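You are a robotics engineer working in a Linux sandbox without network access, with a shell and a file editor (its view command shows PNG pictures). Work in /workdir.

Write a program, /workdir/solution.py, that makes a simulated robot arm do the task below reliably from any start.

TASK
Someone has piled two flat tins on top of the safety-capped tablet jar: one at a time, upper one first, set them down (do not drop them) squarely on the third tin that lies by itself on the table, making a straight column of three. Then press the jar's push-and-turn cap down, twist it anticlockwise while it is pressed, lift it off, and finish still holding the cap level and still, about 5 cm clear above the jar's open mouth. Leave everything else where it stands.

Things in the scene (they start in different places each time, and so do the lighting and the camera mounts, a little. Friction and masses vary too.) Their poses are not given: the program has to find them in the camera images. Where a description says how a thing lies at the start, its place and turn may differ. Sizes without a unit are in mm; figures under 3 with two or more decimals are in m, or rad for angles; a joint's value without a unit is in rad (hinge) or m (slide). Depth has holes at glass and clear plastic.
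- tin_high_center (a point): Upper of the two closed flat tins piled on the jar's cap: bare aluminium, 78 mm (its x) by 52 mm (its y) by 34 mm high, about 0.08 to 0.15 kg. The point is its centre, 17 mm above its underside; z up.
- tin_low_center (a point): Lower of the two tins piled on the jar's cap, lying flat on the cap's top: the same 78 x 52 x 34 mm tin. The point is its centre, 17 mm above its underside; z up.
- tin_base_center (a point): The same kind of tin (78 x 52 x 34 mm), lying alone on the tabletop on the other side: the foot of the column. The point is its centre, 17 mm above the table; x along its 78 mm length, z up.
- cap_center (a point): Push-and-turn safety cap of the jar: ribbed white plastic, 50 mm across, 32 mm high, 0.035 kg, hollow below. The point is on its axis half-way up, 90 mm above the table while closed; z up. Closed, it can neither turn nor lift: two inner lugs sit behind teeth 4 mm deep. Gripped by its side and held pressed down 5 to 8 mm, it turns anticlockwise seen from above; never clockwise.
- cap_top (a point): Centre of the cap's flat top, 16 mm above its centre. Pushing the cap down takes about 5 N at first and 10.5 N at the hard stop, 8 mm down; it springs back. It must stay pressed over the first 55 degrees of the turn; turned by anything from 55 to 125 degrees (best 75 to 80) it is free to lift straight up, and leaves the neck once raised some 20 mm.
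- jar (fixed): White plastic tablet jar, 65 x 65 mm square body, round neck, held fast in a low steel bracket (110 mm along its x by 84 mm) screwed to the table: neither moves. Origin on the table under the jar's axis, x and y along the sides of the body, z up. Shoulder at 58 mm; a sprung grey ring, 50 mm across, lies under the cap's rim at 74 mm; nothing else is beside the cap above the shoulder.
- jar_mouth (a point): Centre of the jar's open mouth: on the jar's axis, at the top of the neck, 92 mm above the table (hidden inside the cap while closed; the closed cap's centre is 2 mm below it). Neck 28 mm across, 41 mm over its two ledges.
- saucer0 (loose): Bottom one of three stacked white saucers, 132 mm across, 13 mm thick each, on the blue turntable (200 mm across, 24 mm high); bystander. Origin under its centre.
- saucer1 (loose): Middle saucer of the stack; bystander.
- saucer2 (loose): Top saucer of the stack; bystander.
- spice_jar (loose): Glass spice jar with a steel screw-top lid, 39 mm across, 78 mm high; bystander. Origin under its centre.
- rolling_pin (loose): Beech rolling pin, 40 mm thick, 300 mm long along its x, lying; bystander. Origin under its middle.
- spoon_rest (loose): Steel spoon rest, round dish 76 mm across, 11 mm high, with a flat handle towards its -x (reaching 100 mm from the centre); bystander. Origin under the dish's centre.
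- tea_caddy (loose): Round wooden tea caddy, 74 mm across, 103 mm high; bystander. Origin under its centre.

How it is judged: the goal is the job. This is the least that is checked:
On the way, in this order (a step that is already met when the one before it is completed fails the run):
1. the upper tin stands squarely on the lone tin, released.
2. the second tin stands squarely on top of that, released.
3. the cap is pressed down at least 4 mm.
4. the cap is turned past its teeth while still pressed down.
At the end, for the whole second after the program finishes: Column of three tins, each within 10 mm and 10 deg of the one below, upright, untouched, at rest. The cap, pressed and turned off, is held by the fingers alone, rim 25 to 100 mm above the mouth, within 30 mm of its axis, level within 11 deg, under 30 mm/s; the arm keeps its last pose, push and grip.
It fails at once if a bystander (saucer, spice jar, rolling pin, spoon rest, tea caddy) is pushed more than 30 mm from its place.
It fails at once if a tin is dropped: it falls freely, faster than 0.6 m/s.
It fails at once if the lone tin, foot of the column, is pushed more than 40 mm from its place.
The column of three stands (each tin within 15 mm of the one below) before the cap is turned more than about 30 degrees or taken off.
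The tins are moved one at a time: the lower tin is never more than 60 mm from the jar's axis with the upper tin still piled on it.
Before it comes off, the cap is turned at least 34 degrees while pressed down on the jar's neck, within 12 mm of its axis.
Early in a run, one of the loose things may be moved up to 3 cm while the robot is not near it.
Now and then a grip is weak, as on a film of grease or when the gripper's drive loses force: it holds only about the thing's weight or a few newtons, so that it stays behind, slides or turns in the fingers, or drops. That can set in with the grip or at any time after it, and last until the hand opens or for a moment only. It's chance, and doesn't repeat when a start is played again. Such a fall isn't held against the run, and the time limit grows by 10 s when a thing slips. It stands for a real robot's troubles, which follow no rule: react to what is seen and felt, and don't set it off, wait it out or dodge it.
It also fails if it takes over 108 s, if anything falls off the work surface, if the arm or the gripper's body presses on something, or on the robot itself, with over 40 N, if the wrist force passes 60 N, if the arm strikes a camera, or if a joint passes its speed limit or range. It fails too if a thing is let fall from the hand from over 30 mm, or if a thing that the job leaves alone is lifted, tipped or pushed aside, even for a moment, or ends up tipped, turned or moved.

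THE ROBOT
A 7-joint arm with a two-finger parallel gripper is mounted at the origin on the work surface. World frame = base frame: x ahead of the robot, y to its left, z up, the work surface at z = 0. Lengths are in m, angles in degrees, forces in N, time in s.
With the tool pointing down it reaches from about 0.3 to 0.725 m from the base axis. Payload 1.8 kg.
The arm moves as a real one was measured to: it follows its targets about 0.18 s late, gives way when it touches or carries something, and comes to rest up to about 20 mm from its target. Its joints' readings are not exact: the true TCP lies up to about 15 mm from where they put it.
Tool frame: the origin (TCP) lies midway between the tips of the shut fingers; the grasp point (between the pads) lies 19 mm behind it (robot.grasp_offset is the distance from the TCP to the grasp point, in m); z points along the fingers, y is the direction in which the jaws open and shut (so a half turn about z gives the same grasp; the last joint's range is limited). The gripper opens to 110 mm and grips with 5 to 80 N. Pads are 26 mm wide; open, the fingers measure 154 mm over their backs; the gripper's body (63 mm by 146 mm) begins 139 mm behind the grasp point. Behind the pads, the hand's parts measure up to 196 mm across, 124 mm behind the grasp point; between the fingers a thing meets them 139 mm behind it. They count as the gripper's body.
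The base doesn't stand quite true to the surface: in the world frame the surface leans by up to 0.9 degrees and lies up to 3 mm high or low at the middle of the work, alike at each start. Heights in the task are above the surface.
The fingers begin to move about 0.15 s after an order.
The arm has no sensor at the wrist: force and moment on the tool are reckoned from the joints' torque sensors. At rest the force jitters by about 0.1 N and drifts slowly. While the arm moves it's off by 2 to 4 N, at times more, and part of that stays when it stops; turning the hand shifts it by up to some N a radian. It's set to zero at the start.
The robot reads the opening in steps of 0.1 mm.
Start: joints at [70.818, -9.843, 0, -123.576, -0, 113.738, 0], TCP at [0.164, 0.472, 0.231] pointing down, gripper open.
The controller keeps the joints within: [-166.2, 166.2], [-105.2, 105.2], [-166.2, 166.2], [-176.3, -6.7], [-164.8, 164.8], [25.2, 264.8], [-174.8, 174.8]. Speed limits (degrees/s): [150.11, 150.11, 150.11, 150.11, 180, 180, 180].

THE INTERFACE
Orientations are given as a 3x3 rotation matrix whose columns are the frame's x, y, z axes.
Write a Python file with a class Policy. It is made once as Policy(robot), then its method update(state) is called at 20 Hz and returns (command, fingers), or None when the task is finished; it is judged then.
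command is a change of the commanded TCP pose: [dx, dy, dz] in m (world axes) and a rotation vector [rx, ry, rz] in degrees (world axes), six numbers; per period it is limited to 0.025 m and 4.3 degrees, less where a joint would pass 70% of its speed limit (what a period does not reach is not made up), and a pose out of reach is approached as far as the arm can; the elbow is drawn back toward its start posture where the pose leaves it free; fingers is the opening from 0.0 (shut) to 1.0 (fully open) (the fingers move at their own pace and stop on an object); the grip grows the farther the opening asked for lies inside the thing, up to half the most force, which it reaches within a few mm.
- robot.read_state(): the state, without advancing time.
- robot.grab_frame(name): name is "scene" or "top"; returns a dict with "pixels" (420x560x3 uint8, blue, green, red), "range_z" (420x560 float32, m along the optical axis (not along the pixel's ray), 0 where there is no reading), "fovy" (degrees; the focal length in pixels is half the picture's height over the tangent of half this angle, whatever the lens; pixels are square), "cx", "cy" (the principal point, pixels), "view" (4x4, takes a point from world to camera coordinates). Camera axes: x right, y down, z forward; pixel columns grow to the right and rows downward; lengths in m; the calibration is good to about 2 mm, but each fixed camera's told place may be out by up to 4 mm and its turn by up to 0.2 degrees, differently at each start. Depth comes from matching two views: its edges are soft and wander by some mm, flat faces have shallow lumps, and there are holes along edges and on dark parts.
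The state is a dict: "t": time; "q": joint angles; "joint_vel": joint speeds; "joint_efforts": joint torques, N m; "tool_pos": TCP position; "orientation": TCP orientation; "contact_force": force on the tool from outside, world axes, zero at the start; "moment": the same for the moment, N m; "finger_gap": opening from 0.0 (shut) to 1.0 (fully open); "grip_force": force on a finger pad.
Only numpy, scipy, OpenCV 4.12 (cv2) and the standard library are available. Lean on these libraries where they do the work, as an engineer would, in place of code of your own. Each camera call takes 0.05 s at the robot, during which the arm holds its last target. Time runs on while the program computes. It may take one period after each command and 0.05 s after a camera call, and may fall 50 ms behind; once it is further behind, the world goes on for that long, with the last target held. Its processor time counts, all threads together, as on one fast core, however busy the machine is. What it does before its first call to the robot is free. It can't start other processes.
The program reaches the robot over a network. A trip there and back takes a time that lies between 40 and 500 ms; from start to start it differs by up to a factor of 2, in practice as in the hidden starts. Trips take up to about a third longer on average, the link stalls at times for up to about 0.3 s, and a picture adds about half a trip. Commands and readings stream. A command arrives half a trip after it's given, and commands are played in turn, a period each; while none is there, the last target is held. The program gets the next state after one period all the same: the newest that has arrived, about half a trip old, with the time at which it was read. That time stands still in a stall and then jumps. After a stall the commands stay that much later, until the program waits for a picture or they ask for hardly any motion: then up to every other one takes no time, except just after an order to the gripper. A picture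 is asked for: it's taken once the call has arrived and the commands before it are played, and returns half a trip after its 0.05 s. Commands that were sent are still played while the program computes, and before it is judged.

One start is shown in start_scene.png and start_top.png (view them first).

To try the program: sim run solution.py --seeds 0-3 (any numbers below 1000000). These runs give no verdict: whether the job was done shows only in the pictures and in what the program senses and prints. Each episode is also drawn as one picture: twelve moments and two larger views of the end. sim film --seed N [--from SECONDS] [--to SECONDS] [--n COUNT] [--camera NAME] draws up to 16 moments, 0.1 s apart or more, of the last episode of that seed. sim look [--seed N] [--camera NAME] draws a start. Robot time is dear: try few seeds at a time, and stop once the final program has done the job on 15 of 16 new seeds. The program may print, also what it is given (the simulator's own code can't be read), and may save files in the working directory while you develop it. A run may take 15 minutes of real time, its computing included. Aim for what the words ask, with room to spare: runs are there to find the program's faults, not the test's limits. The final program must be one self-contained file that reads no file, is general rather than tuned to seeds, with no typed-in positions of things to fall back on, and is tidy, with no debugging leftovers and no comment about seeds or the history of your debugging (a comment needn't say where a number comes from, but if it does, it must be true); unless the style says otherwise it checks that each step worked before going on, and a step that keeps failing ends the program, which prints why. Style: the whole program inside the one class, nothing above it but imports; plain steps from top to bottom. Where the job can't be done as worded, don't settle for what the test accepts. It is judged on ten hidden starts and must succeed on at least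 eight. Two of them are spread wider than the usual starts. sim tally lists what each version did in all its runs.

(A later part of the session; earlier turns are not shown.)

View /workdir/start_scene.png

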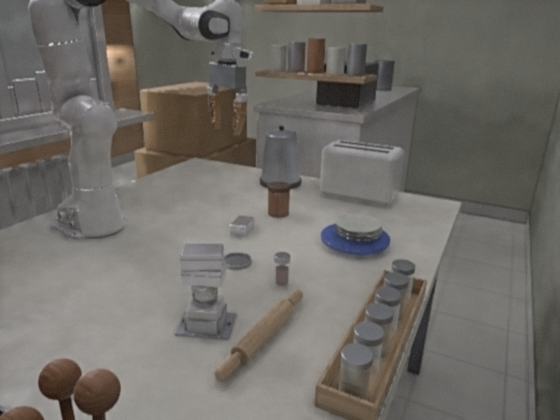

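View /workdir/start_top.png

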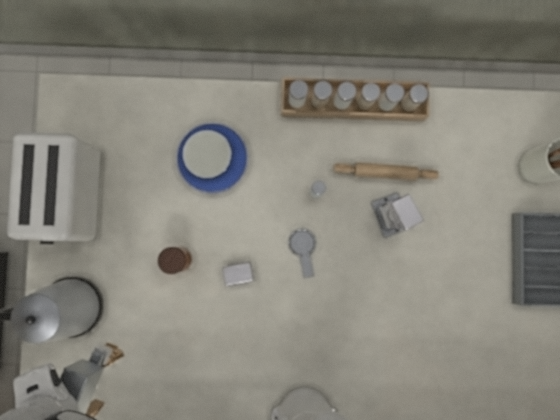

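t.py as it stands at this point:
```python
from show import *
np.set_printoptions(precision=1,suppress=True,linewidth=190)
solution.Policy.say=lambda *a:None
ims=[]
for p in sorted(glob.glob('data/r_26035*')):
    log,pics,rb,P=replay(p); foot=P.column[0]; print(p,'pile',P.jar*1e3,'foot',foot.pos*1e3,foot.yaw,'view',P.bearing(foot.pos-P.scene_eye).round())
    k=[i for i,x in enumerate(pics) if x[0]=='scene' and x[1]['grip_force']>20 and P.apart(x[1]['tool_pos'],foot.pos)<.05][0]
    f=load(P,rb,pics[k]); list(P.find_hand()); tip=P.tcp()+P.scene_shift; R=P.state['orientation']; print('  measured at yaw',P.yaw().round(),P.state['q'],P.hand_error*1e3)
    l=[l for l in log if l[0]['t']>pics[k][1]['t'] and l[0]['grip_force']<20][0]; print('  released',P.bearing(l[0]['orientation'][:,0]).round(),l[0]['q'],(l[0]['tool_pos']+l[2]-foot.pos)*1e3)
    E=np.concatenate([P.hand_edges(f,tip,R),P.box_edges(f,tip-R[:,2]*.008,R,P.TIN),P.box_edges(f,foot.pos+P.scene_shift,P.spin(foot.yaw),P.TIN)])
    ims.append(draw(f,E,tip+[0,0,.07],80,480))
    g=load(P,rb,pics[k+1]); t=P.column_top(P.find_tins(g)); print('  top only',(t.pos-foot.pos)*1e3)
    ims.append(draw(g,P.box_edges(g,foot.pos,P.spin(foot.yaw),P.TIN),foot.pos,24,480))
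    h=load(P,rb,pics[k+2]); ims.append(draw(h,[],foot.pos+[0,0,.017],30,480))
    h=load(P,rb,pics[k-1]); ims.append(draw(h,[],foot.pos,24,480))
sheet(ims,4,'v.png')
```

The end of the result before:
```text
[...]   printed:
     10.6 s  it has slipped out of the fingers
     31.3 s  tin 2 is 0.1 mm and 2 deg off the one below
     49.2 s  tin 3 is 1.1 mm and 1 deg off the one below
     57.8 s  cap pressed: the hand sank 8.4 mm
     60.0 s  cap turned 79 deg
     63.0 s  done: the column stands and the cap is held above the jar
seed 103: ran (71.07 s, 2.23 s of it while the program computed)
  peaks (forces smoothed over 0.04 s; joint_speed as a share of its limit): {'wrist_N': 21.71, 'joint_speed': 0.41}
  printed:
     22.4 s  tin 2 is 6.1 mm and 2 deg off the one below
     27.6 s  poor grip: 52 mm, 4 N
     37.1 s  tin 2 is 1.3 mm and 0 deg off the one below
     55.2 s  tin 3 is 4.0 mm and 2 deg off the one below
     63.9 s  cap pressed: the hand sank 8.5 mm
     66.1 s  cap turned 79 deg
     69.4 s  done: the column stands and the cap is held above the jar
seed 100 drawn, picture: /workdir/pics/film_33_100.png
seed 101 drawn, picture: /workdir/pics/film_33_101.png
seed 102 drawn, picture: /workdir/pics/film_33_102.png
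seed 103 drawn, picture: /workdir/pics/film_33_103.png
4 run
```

```bash
cd /workdir; sim run solution.py --seeds 104-107; cat > ends.py <<'E'
import sys,glob,cv2,numpy as np,os
ims=[]
for s in range(int(sys.argv[1]),int(sys.argv[2])+1):
    p=max(glob.glob(f'pics/film_*_{s}.png'),key=os.path.getmtime); im=cv2.imread(p)[675:,600:][90:370,70:430]
    im=cv2.resize(im,None,fx=1.8,fy=1.8,interpolation=cv2.INTER_CUBIC); im=cv2.convertScaleAbs(im,alpha=1.7,beta=-70); cv2.putText(im,str(s),(5,25),0,.8,(0,255,255),2); ims.append(im)
while len(ims)%3: ims.append(ims[0]*0)
cv2.imwrite('v.png',np.vstack([np.hstack(ims[i:i+3]) for i in range(0,len(ims),3)]))
E
python3 ends.py 100 107
```

View /workdir/v.png

```text
seed 104: ran (53.21 s, 1.97 s of it while the program computed)
  peaks (forces smoothed over 0.04 s; joint_speed as a share of its limit): {'wrist_N': 18.1, 'joint_speed': 0.46}
  printed:
     20.7 s  tin 2 is 3.2 mm and 1 deg off the one below
     37.7 s  tin 3 is 0.5 mm and 1 deg off the one below
     46.3 s  cap pressed: the hand sank 8.4 mm
     48.6 s  cap turned 80 deg
     51.7 s  done: the column stands and the cap is held above the jar
seed 105: ran (55.45 s, 1.93 s of it while the program computed)
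  peaks (forces smoothed over 0.04 s; joint_speed as a share of its limit): {'wrist_N': 20.44, 'joint_speed': 0.45}
  printed:
     21.6 s  tin 2 is 4.8 mm and 4 deg off the one below
     39.8 s  tin 3 is 2.3 mm and 1 deg off the one below
     48.7 s  cap pressed: the hand sank 8.4 mm
     51.0 s  cap turned 79 deg
     53.9 s  done: the column stands and the cap is held above the jar
seed 106: ran (57.68 s, 1.94 s of it while the program computed)
  peaks (forces smoothed over 0.04 s; joint_speed as a share of its limit): {'wrist_N': 19.55, 'joint_speed': 0.46}
  printed:
     21.8 s  tin 2 is 3.1 mm and 0 deg off the one below
     39.5 s  tin 3 is 3.4 mm and 3 deg off the one below
     46.4 s  poor grip: 49 mm, 1 N
     51.0 s  cap pressed: the hand sank 8.6 mm
     53.2 s  cap turned 80 deg
     56.2 s  done: the column stands and the cap is held above the jar
seed 107: ran (63.14 s, 1.9 s of it while the program computed)
  peaks (forces smoothed over 0.04 s; joint_speed as a share of its limit): {'wrist_N': 20.58, 'joint_speed': 0.44}
  printed:
     23.4 s  tin 2 is 1.5 mm and 4 deg off the one below
     43.0 s  tin 3 is 1.3 mm and 0 deg off the one below
     49.2 s  poor grip: 48 mm, 10 N
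     51.3 s  poor grip: 50 mm, 1 N
     55.9 s  cap pressed: the hand sank 8.7 mm
     58.2 s  cap turned 79 deg
     61.4 s  done: the column stands and the cap is held above the jar
seed 104 drawn, picture: /workdir/pics/film_37_104.png
seed 105 drawn, picture: /workdir/pics/film_37_105.png
seed 106 drawn, picture: /workdir/pics/film_37_106.png
seed 107 drawn, picture: /workdir/pics/film_37_107.png
4 run
```

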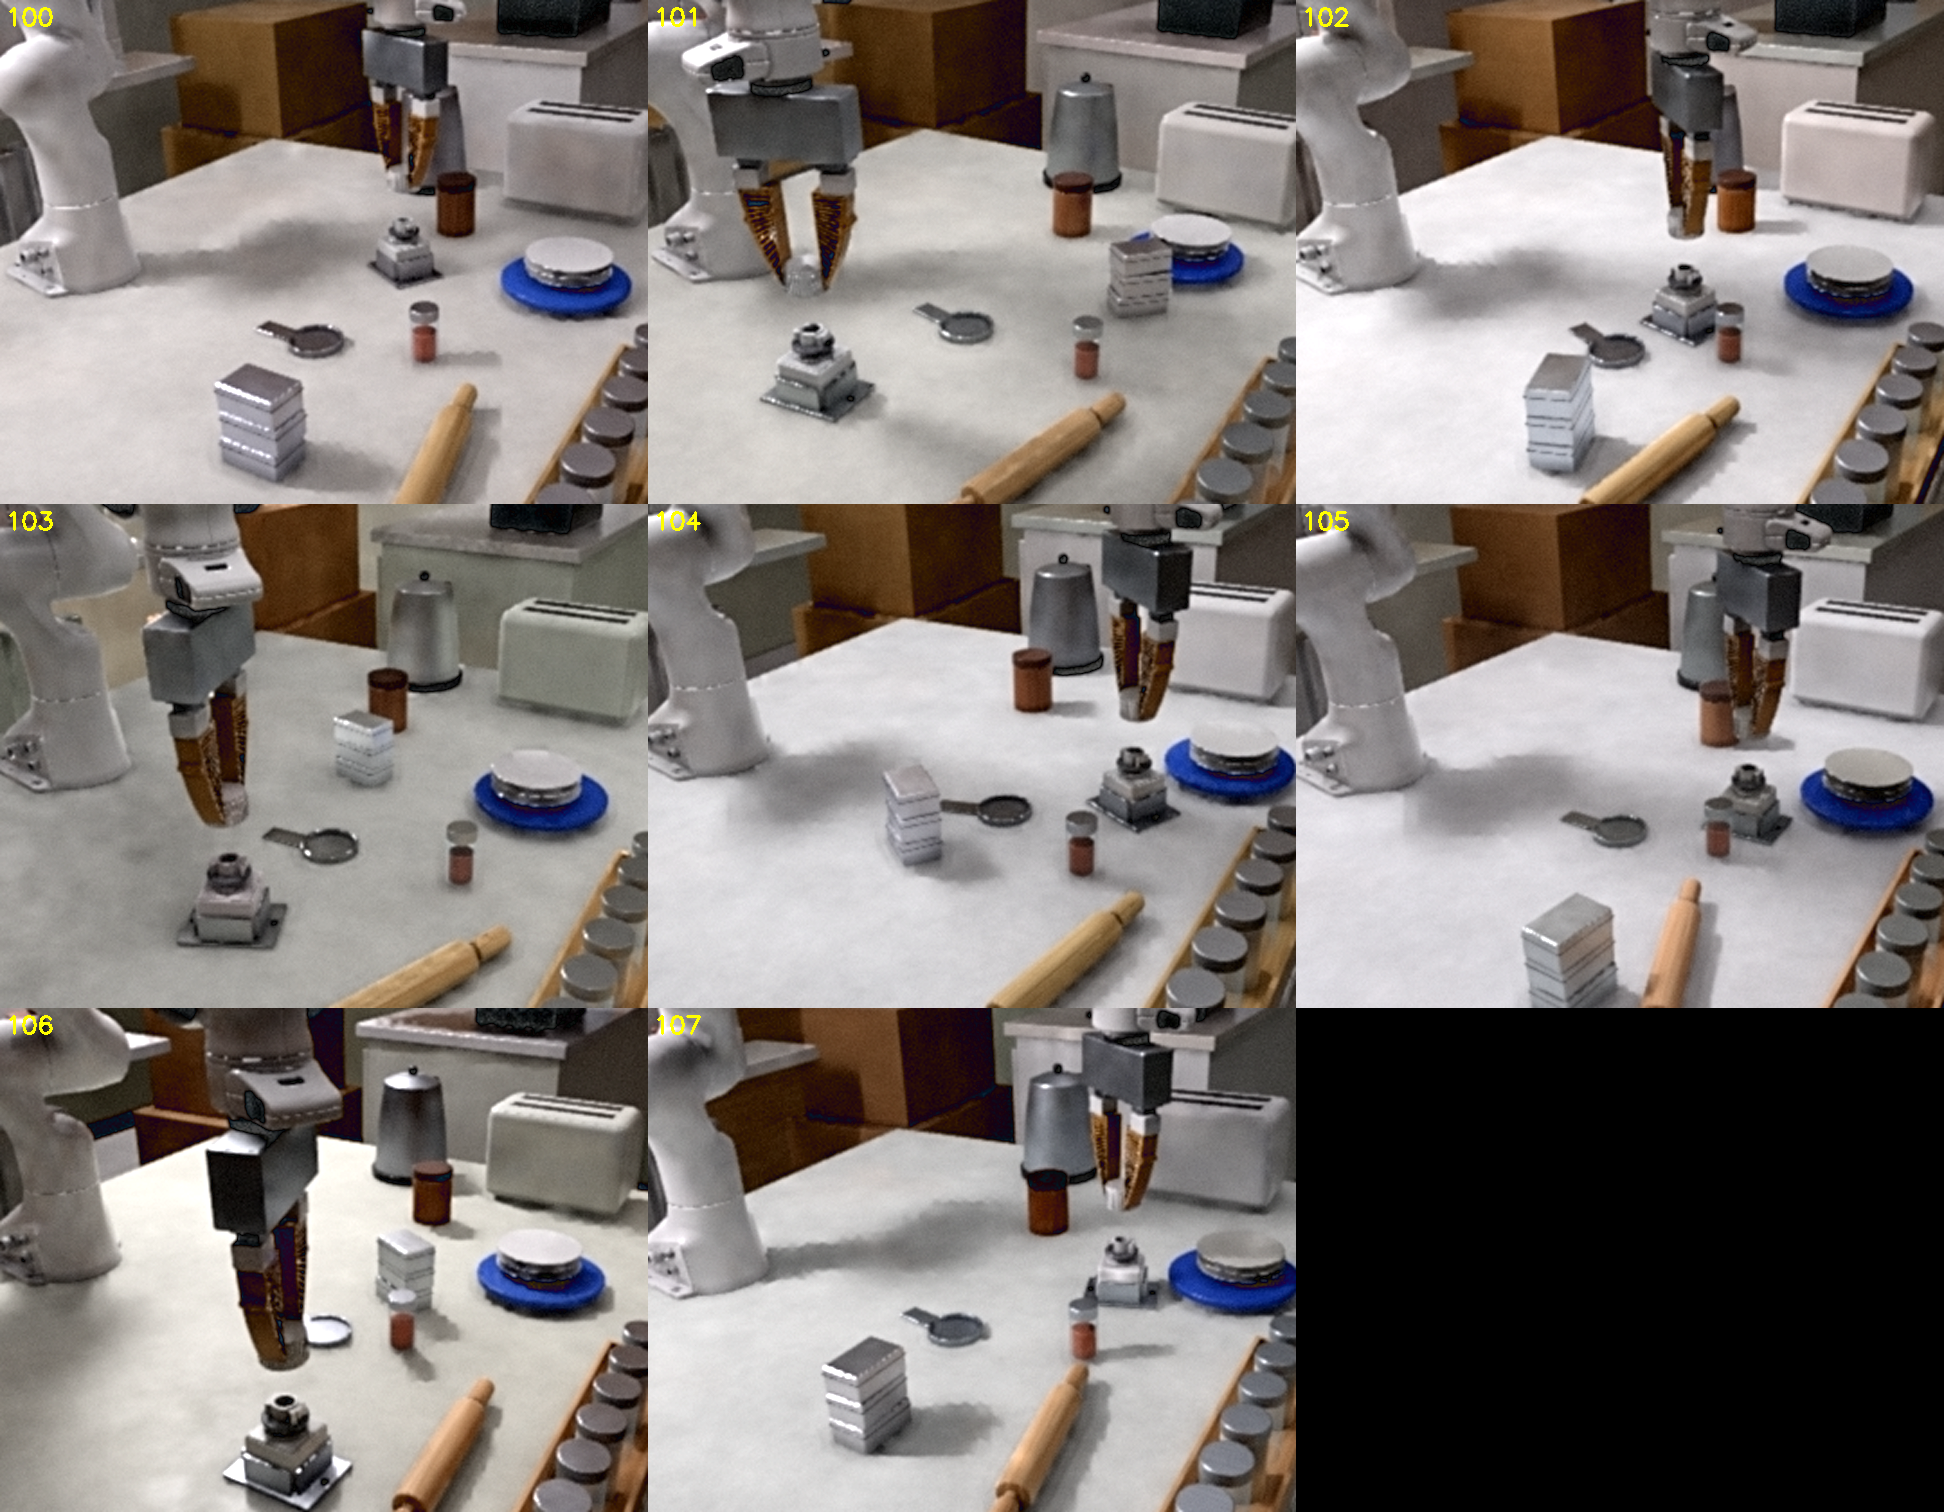

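```bash
cd /workdir; sim run solution.py --seeds 108-111 | grep -v drawn; sim run solution.py --seeds 112-115 | grep -v drawn; python3 ends.py 108 115; sim tally
```

View /workdir/v.png

```text
seed 108: ran (57.93 s, 1.93 s of it while the program computed)
  peaks (forces smoothed over 0.04 s; joint_speed as a share of its limit): {'wrist_N': 20.12, 'joint_speed': 0.41}
  printed:
     22.9 s  tin 2 is 3.9 mm and 3 deg off the one below
     41.9 s  tin 3 is 2.3 mm and 1 deg off the one below
     50.7 s  cap pressed: the hand sank 8.4 mm
     53.0 s  cap turned 79 deg
     56.2 s  done: the column stands and the cap is held above the jar
seed 109: ran (65.32 s, 2.67 s of it while the program computed)
  peaks (forces smoothed over 0.04 s; joint_speed as a share of its limit): {'wrist_N': 27.79, 'joint_speed': 0.42}
  printed:
     19.7 s  tin 2 is 3.0 mm and 1 deg off the one below
     24.4 s  a finger has met something on the way down
     30.6 s  a finger has met something on the way down
     49.6 s  tin 3 is 1.2 mm and 0 deg off the one below
     58.4 s  cap pressed: the hand sank 8.4 mm
     60.6 s  cap turned 79 deg
     63.7 s  done: the column stands and the cap is held above the jar
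seed 110: ran (69.08 s, 2.08 s of it while the program computed)
  peaks (forces smoothed over 0.04 s; joint_speed as a share of its limit): {'wrist_N': 22.8, 'joint_speed': 0.45}
  printed:
     21.8 s  tin 2 is 3.0 mm and 0 deg off the one below
     40.2 s  tin 3 is 3.3 mm and 0 deg off the one below
     48.6 s  the press failed: the hand sank 19.2 mm
     61.9 s  cap pressed: the hand sank 8.6 mm
     64.2 s  cap turned 79 deg
     67.4 s  done: the column stands and the cap is held above the jar
seed 111: ran (56.73 s, 1.83 s of it while the program computed)
  peaks (forces smoothed over 0.04 s; joint_speed as a share of its limit): {'wrist_N': 24.95, 'joint_speed': 0.42}
  printed:
     21.8 s  tin 2 is 2.4 mm and 1 deg off the one below
     39.3 s  tin 3 is 2.4 mm and 2 deg off the one below
     45.4 s  poor grip: 49 mm, 2 N
     49.7 s  cap pressed: the hand sank 8.5 mm
     52.0 s  cap turned 79 deg
     55.1 s  done: the column stands and the cap is held above the jar
4 run
seed 112: ran (60.3 s, 1.92 s of it while the program computed)
  peaks (forces smoothed over 0.04 s; joint_speed as a share of its limit): {'wrist_N': 24.12, 'joint_speed': 0.52}
  printed:
     23.4 s  tin 2 is 3.2 mm and 2 deg off the one below
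     43.4 s  tin 3 is 1.2 mm and 1 deg off the one below
     52.8 s  cap pressed: the hand sank 8.4 mm
     55.1 s  cap turned 79 deg
     58.5 s  done: the column stands and the cap is held above the jar
seed 113: ran (65.18 s, 2.1 s of it while the program computed)
  peaks (forces smoothed over 0.04 s; joint_speed as a share of its limit): {'wrist_N': 22.97, 'joint_speed': 0.44}
  printed:
     21.0 s  tin 2 is 1.3 mm and 0 deg off the one below
     38.4 s  tin 3 is 0.7 mm and 1 deg off the one below
     46.3 s  the press failed: the hand sank 23.8 mm
     58.3 s  cap pressed: the hand sank 8.3 mm
     60.6 s  cap turned 79 deg
     63.6 s  done: the column stands and the cap is held above the jar
seed 114: ran (55.03 s, 1.92 s of it while the program computed)
  peaks (forces smoothed over 0.04 s; joint_speed as a share of its limit): {'wrist_N': 22.65, 'joint_speed': 0.42}
  printed:
     21.3 s  tin 2 is 3.8 mm and 1 deg off the one below
     39.0 s  tin 3 is 4.4 mm and 1 deg off the one below
     48.0 s  cap pressed: the hand sank 8.4 mm
     50.3 s  cap turned 79 deg
     53.4 s  done: the column stands and the cap is held above the jar
seed 115: ran (52.76 s, 1.89 s of it while the program computed)
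  peaks (forces smoothed over 0.04 s; joint_speed as a share of its limit): {'wrist_N': 19.81, 'joint_speed': 0.47}
  printed:
     20.3 s  tin 2 is 4.3 mm and 0 deg off the one below
     37.3 s  tin 3 is 0.6 mm and 2 deg off the one below
     46.0 s  cap pressed: the hand sank 8.4 mm
     48.3 s  cap turned 79 deg
     51.2 s  done: the column stands and the cap is held above the jar
4 run
version 1, probe.py: 6 runs, on seeds 0-5; peak wrist force 0 N, highest fall 0 mm, largest shift of a thing to be left alone 0 mm
version 2, probe2.py: 2 runs, on seeds 0-1; peak wrist force 2 N, highest fall 0 mm, largest shift of a thing to be left alone 0 mm
version 3, dev.py: 3 runs, on seeds 0-2; peak wrist force 23 N, highest fall 0 mm, largest shift of a thing to be left alone 11 mm
version 4, dev.py: 3 runs, on seeds 3-5; peak wrist force 25 N, highest fall 0 mm, largest shift of a thing to be left alone 0 mm
version 5, dev.py: 4 runs, on seeds 5-8; peak wrist force 22 N, highest fall 0 mm, largest shift of a thing to be left alone 0 mm
version 6, dev.py: 4 runs, on seeds 9-12; peak wrist force 24 N, highest fall 0 mm, largest shift of a thing to be left alone 0 mm
version 7, dev_a.py: 1 runs, on seeds 10; peak wrist force 22 N, highest fall 113 mm, largest shift of a thing to be left alone 24 mm
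version 8, dev_b.py: 1 runs, on seeds 12; peak wrist force 20 N, highest fall 56 mm, largest shift of a thing to be left alone 40 mm
version 9, dev_c.py: 1 runs, on seeds 3; peak wrist force 23 N, highest fall 128 mm, largest shift of a thing to be left alone 0 mm
version 10, dev_a.py: 2 runs, on seeds 13-14; peak wrist force 23 N, highest fall 1 mm, largest shift of a thing to be left alone 0 mm
version 11, dev_b.py: 2 runs, on seeds 15-16; peak wrist force 21 N, highest fall 124 mm, largest shift of a thing to be left alone 2 mm
version 12, solution.py as it stands: 16 runs, on seeds 100-115; peak wrist force 28 N, highest fall 0 mm, largest shift of a thing to be left alone 0 mm
```

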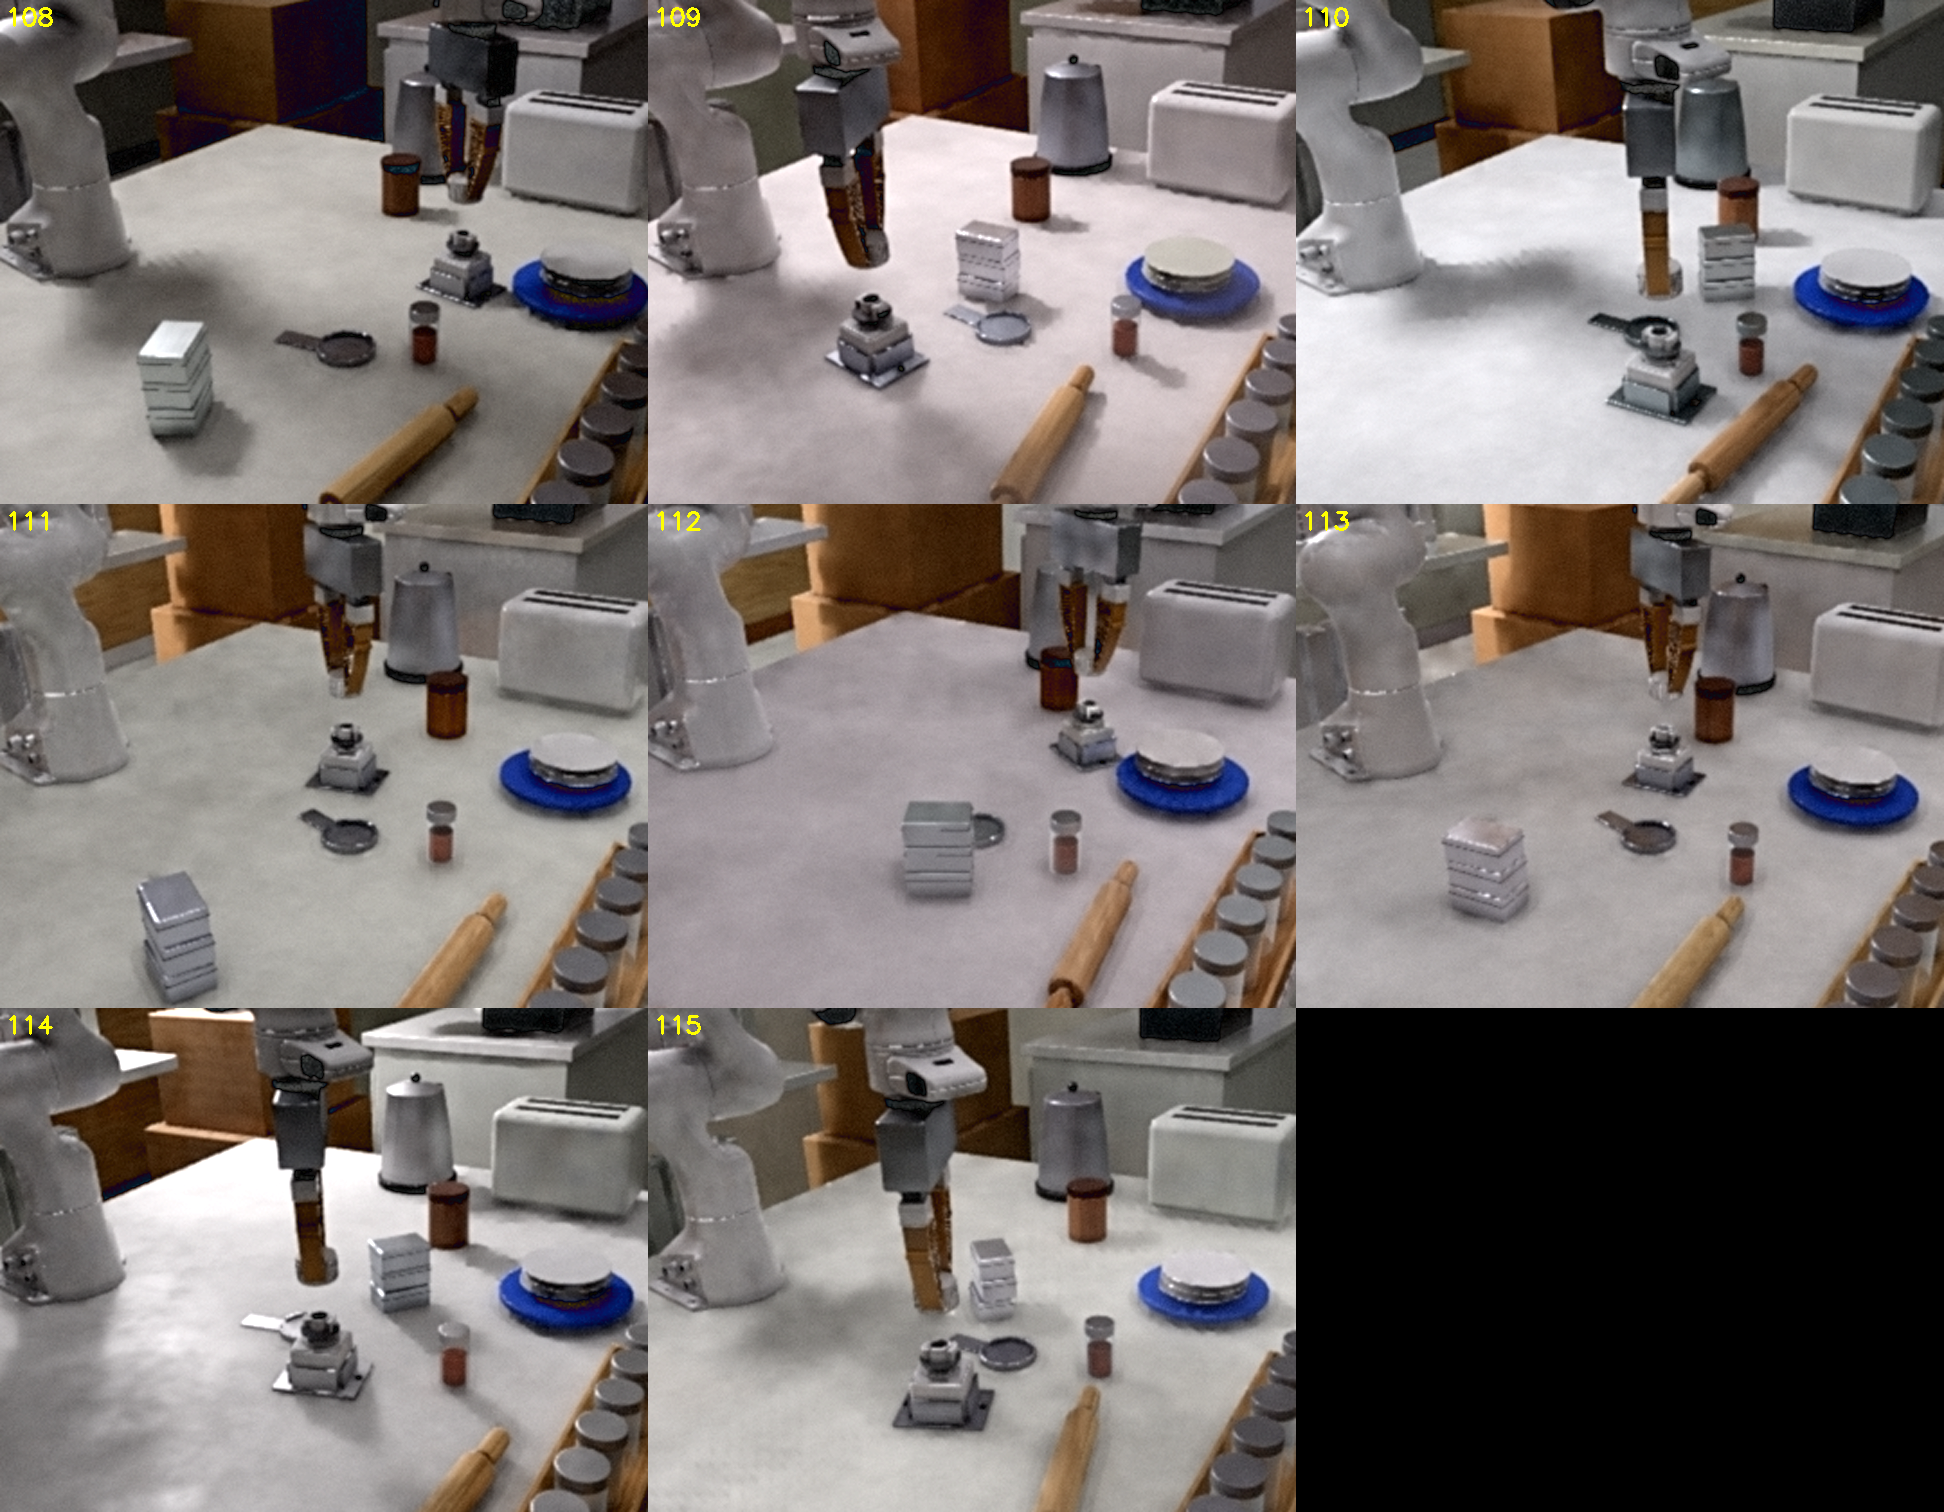

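```bash
cd /workdir; sim film --seed 109 --from 22 --to 37 --n 16; cat > t.py <<'E'
import pickle,glob,cv2,numpy as np
rows=[]
for p in sorted(glob.glob('data/r_24581*')):
    log,pics=pickle.load(open(p,'rb')); T=[x[2]['pixels'][90:330,120:480] for x in pics if x[0]=='top']
    rows.append(np.hstack([T[0]]+[cv2.convertScaleAbs(cv2.absdiff(a,b),alpha=4) for a,b in zip(T,T[1:])]))
cv2.imwrite('v.png',cv2.resize(np.vstack(rows),None,fx=1.35,fy=1.35))
E
python3 t.py
```

View /workdir/v.png

```text
picture: /workdir/pics/part_1_109.png
```

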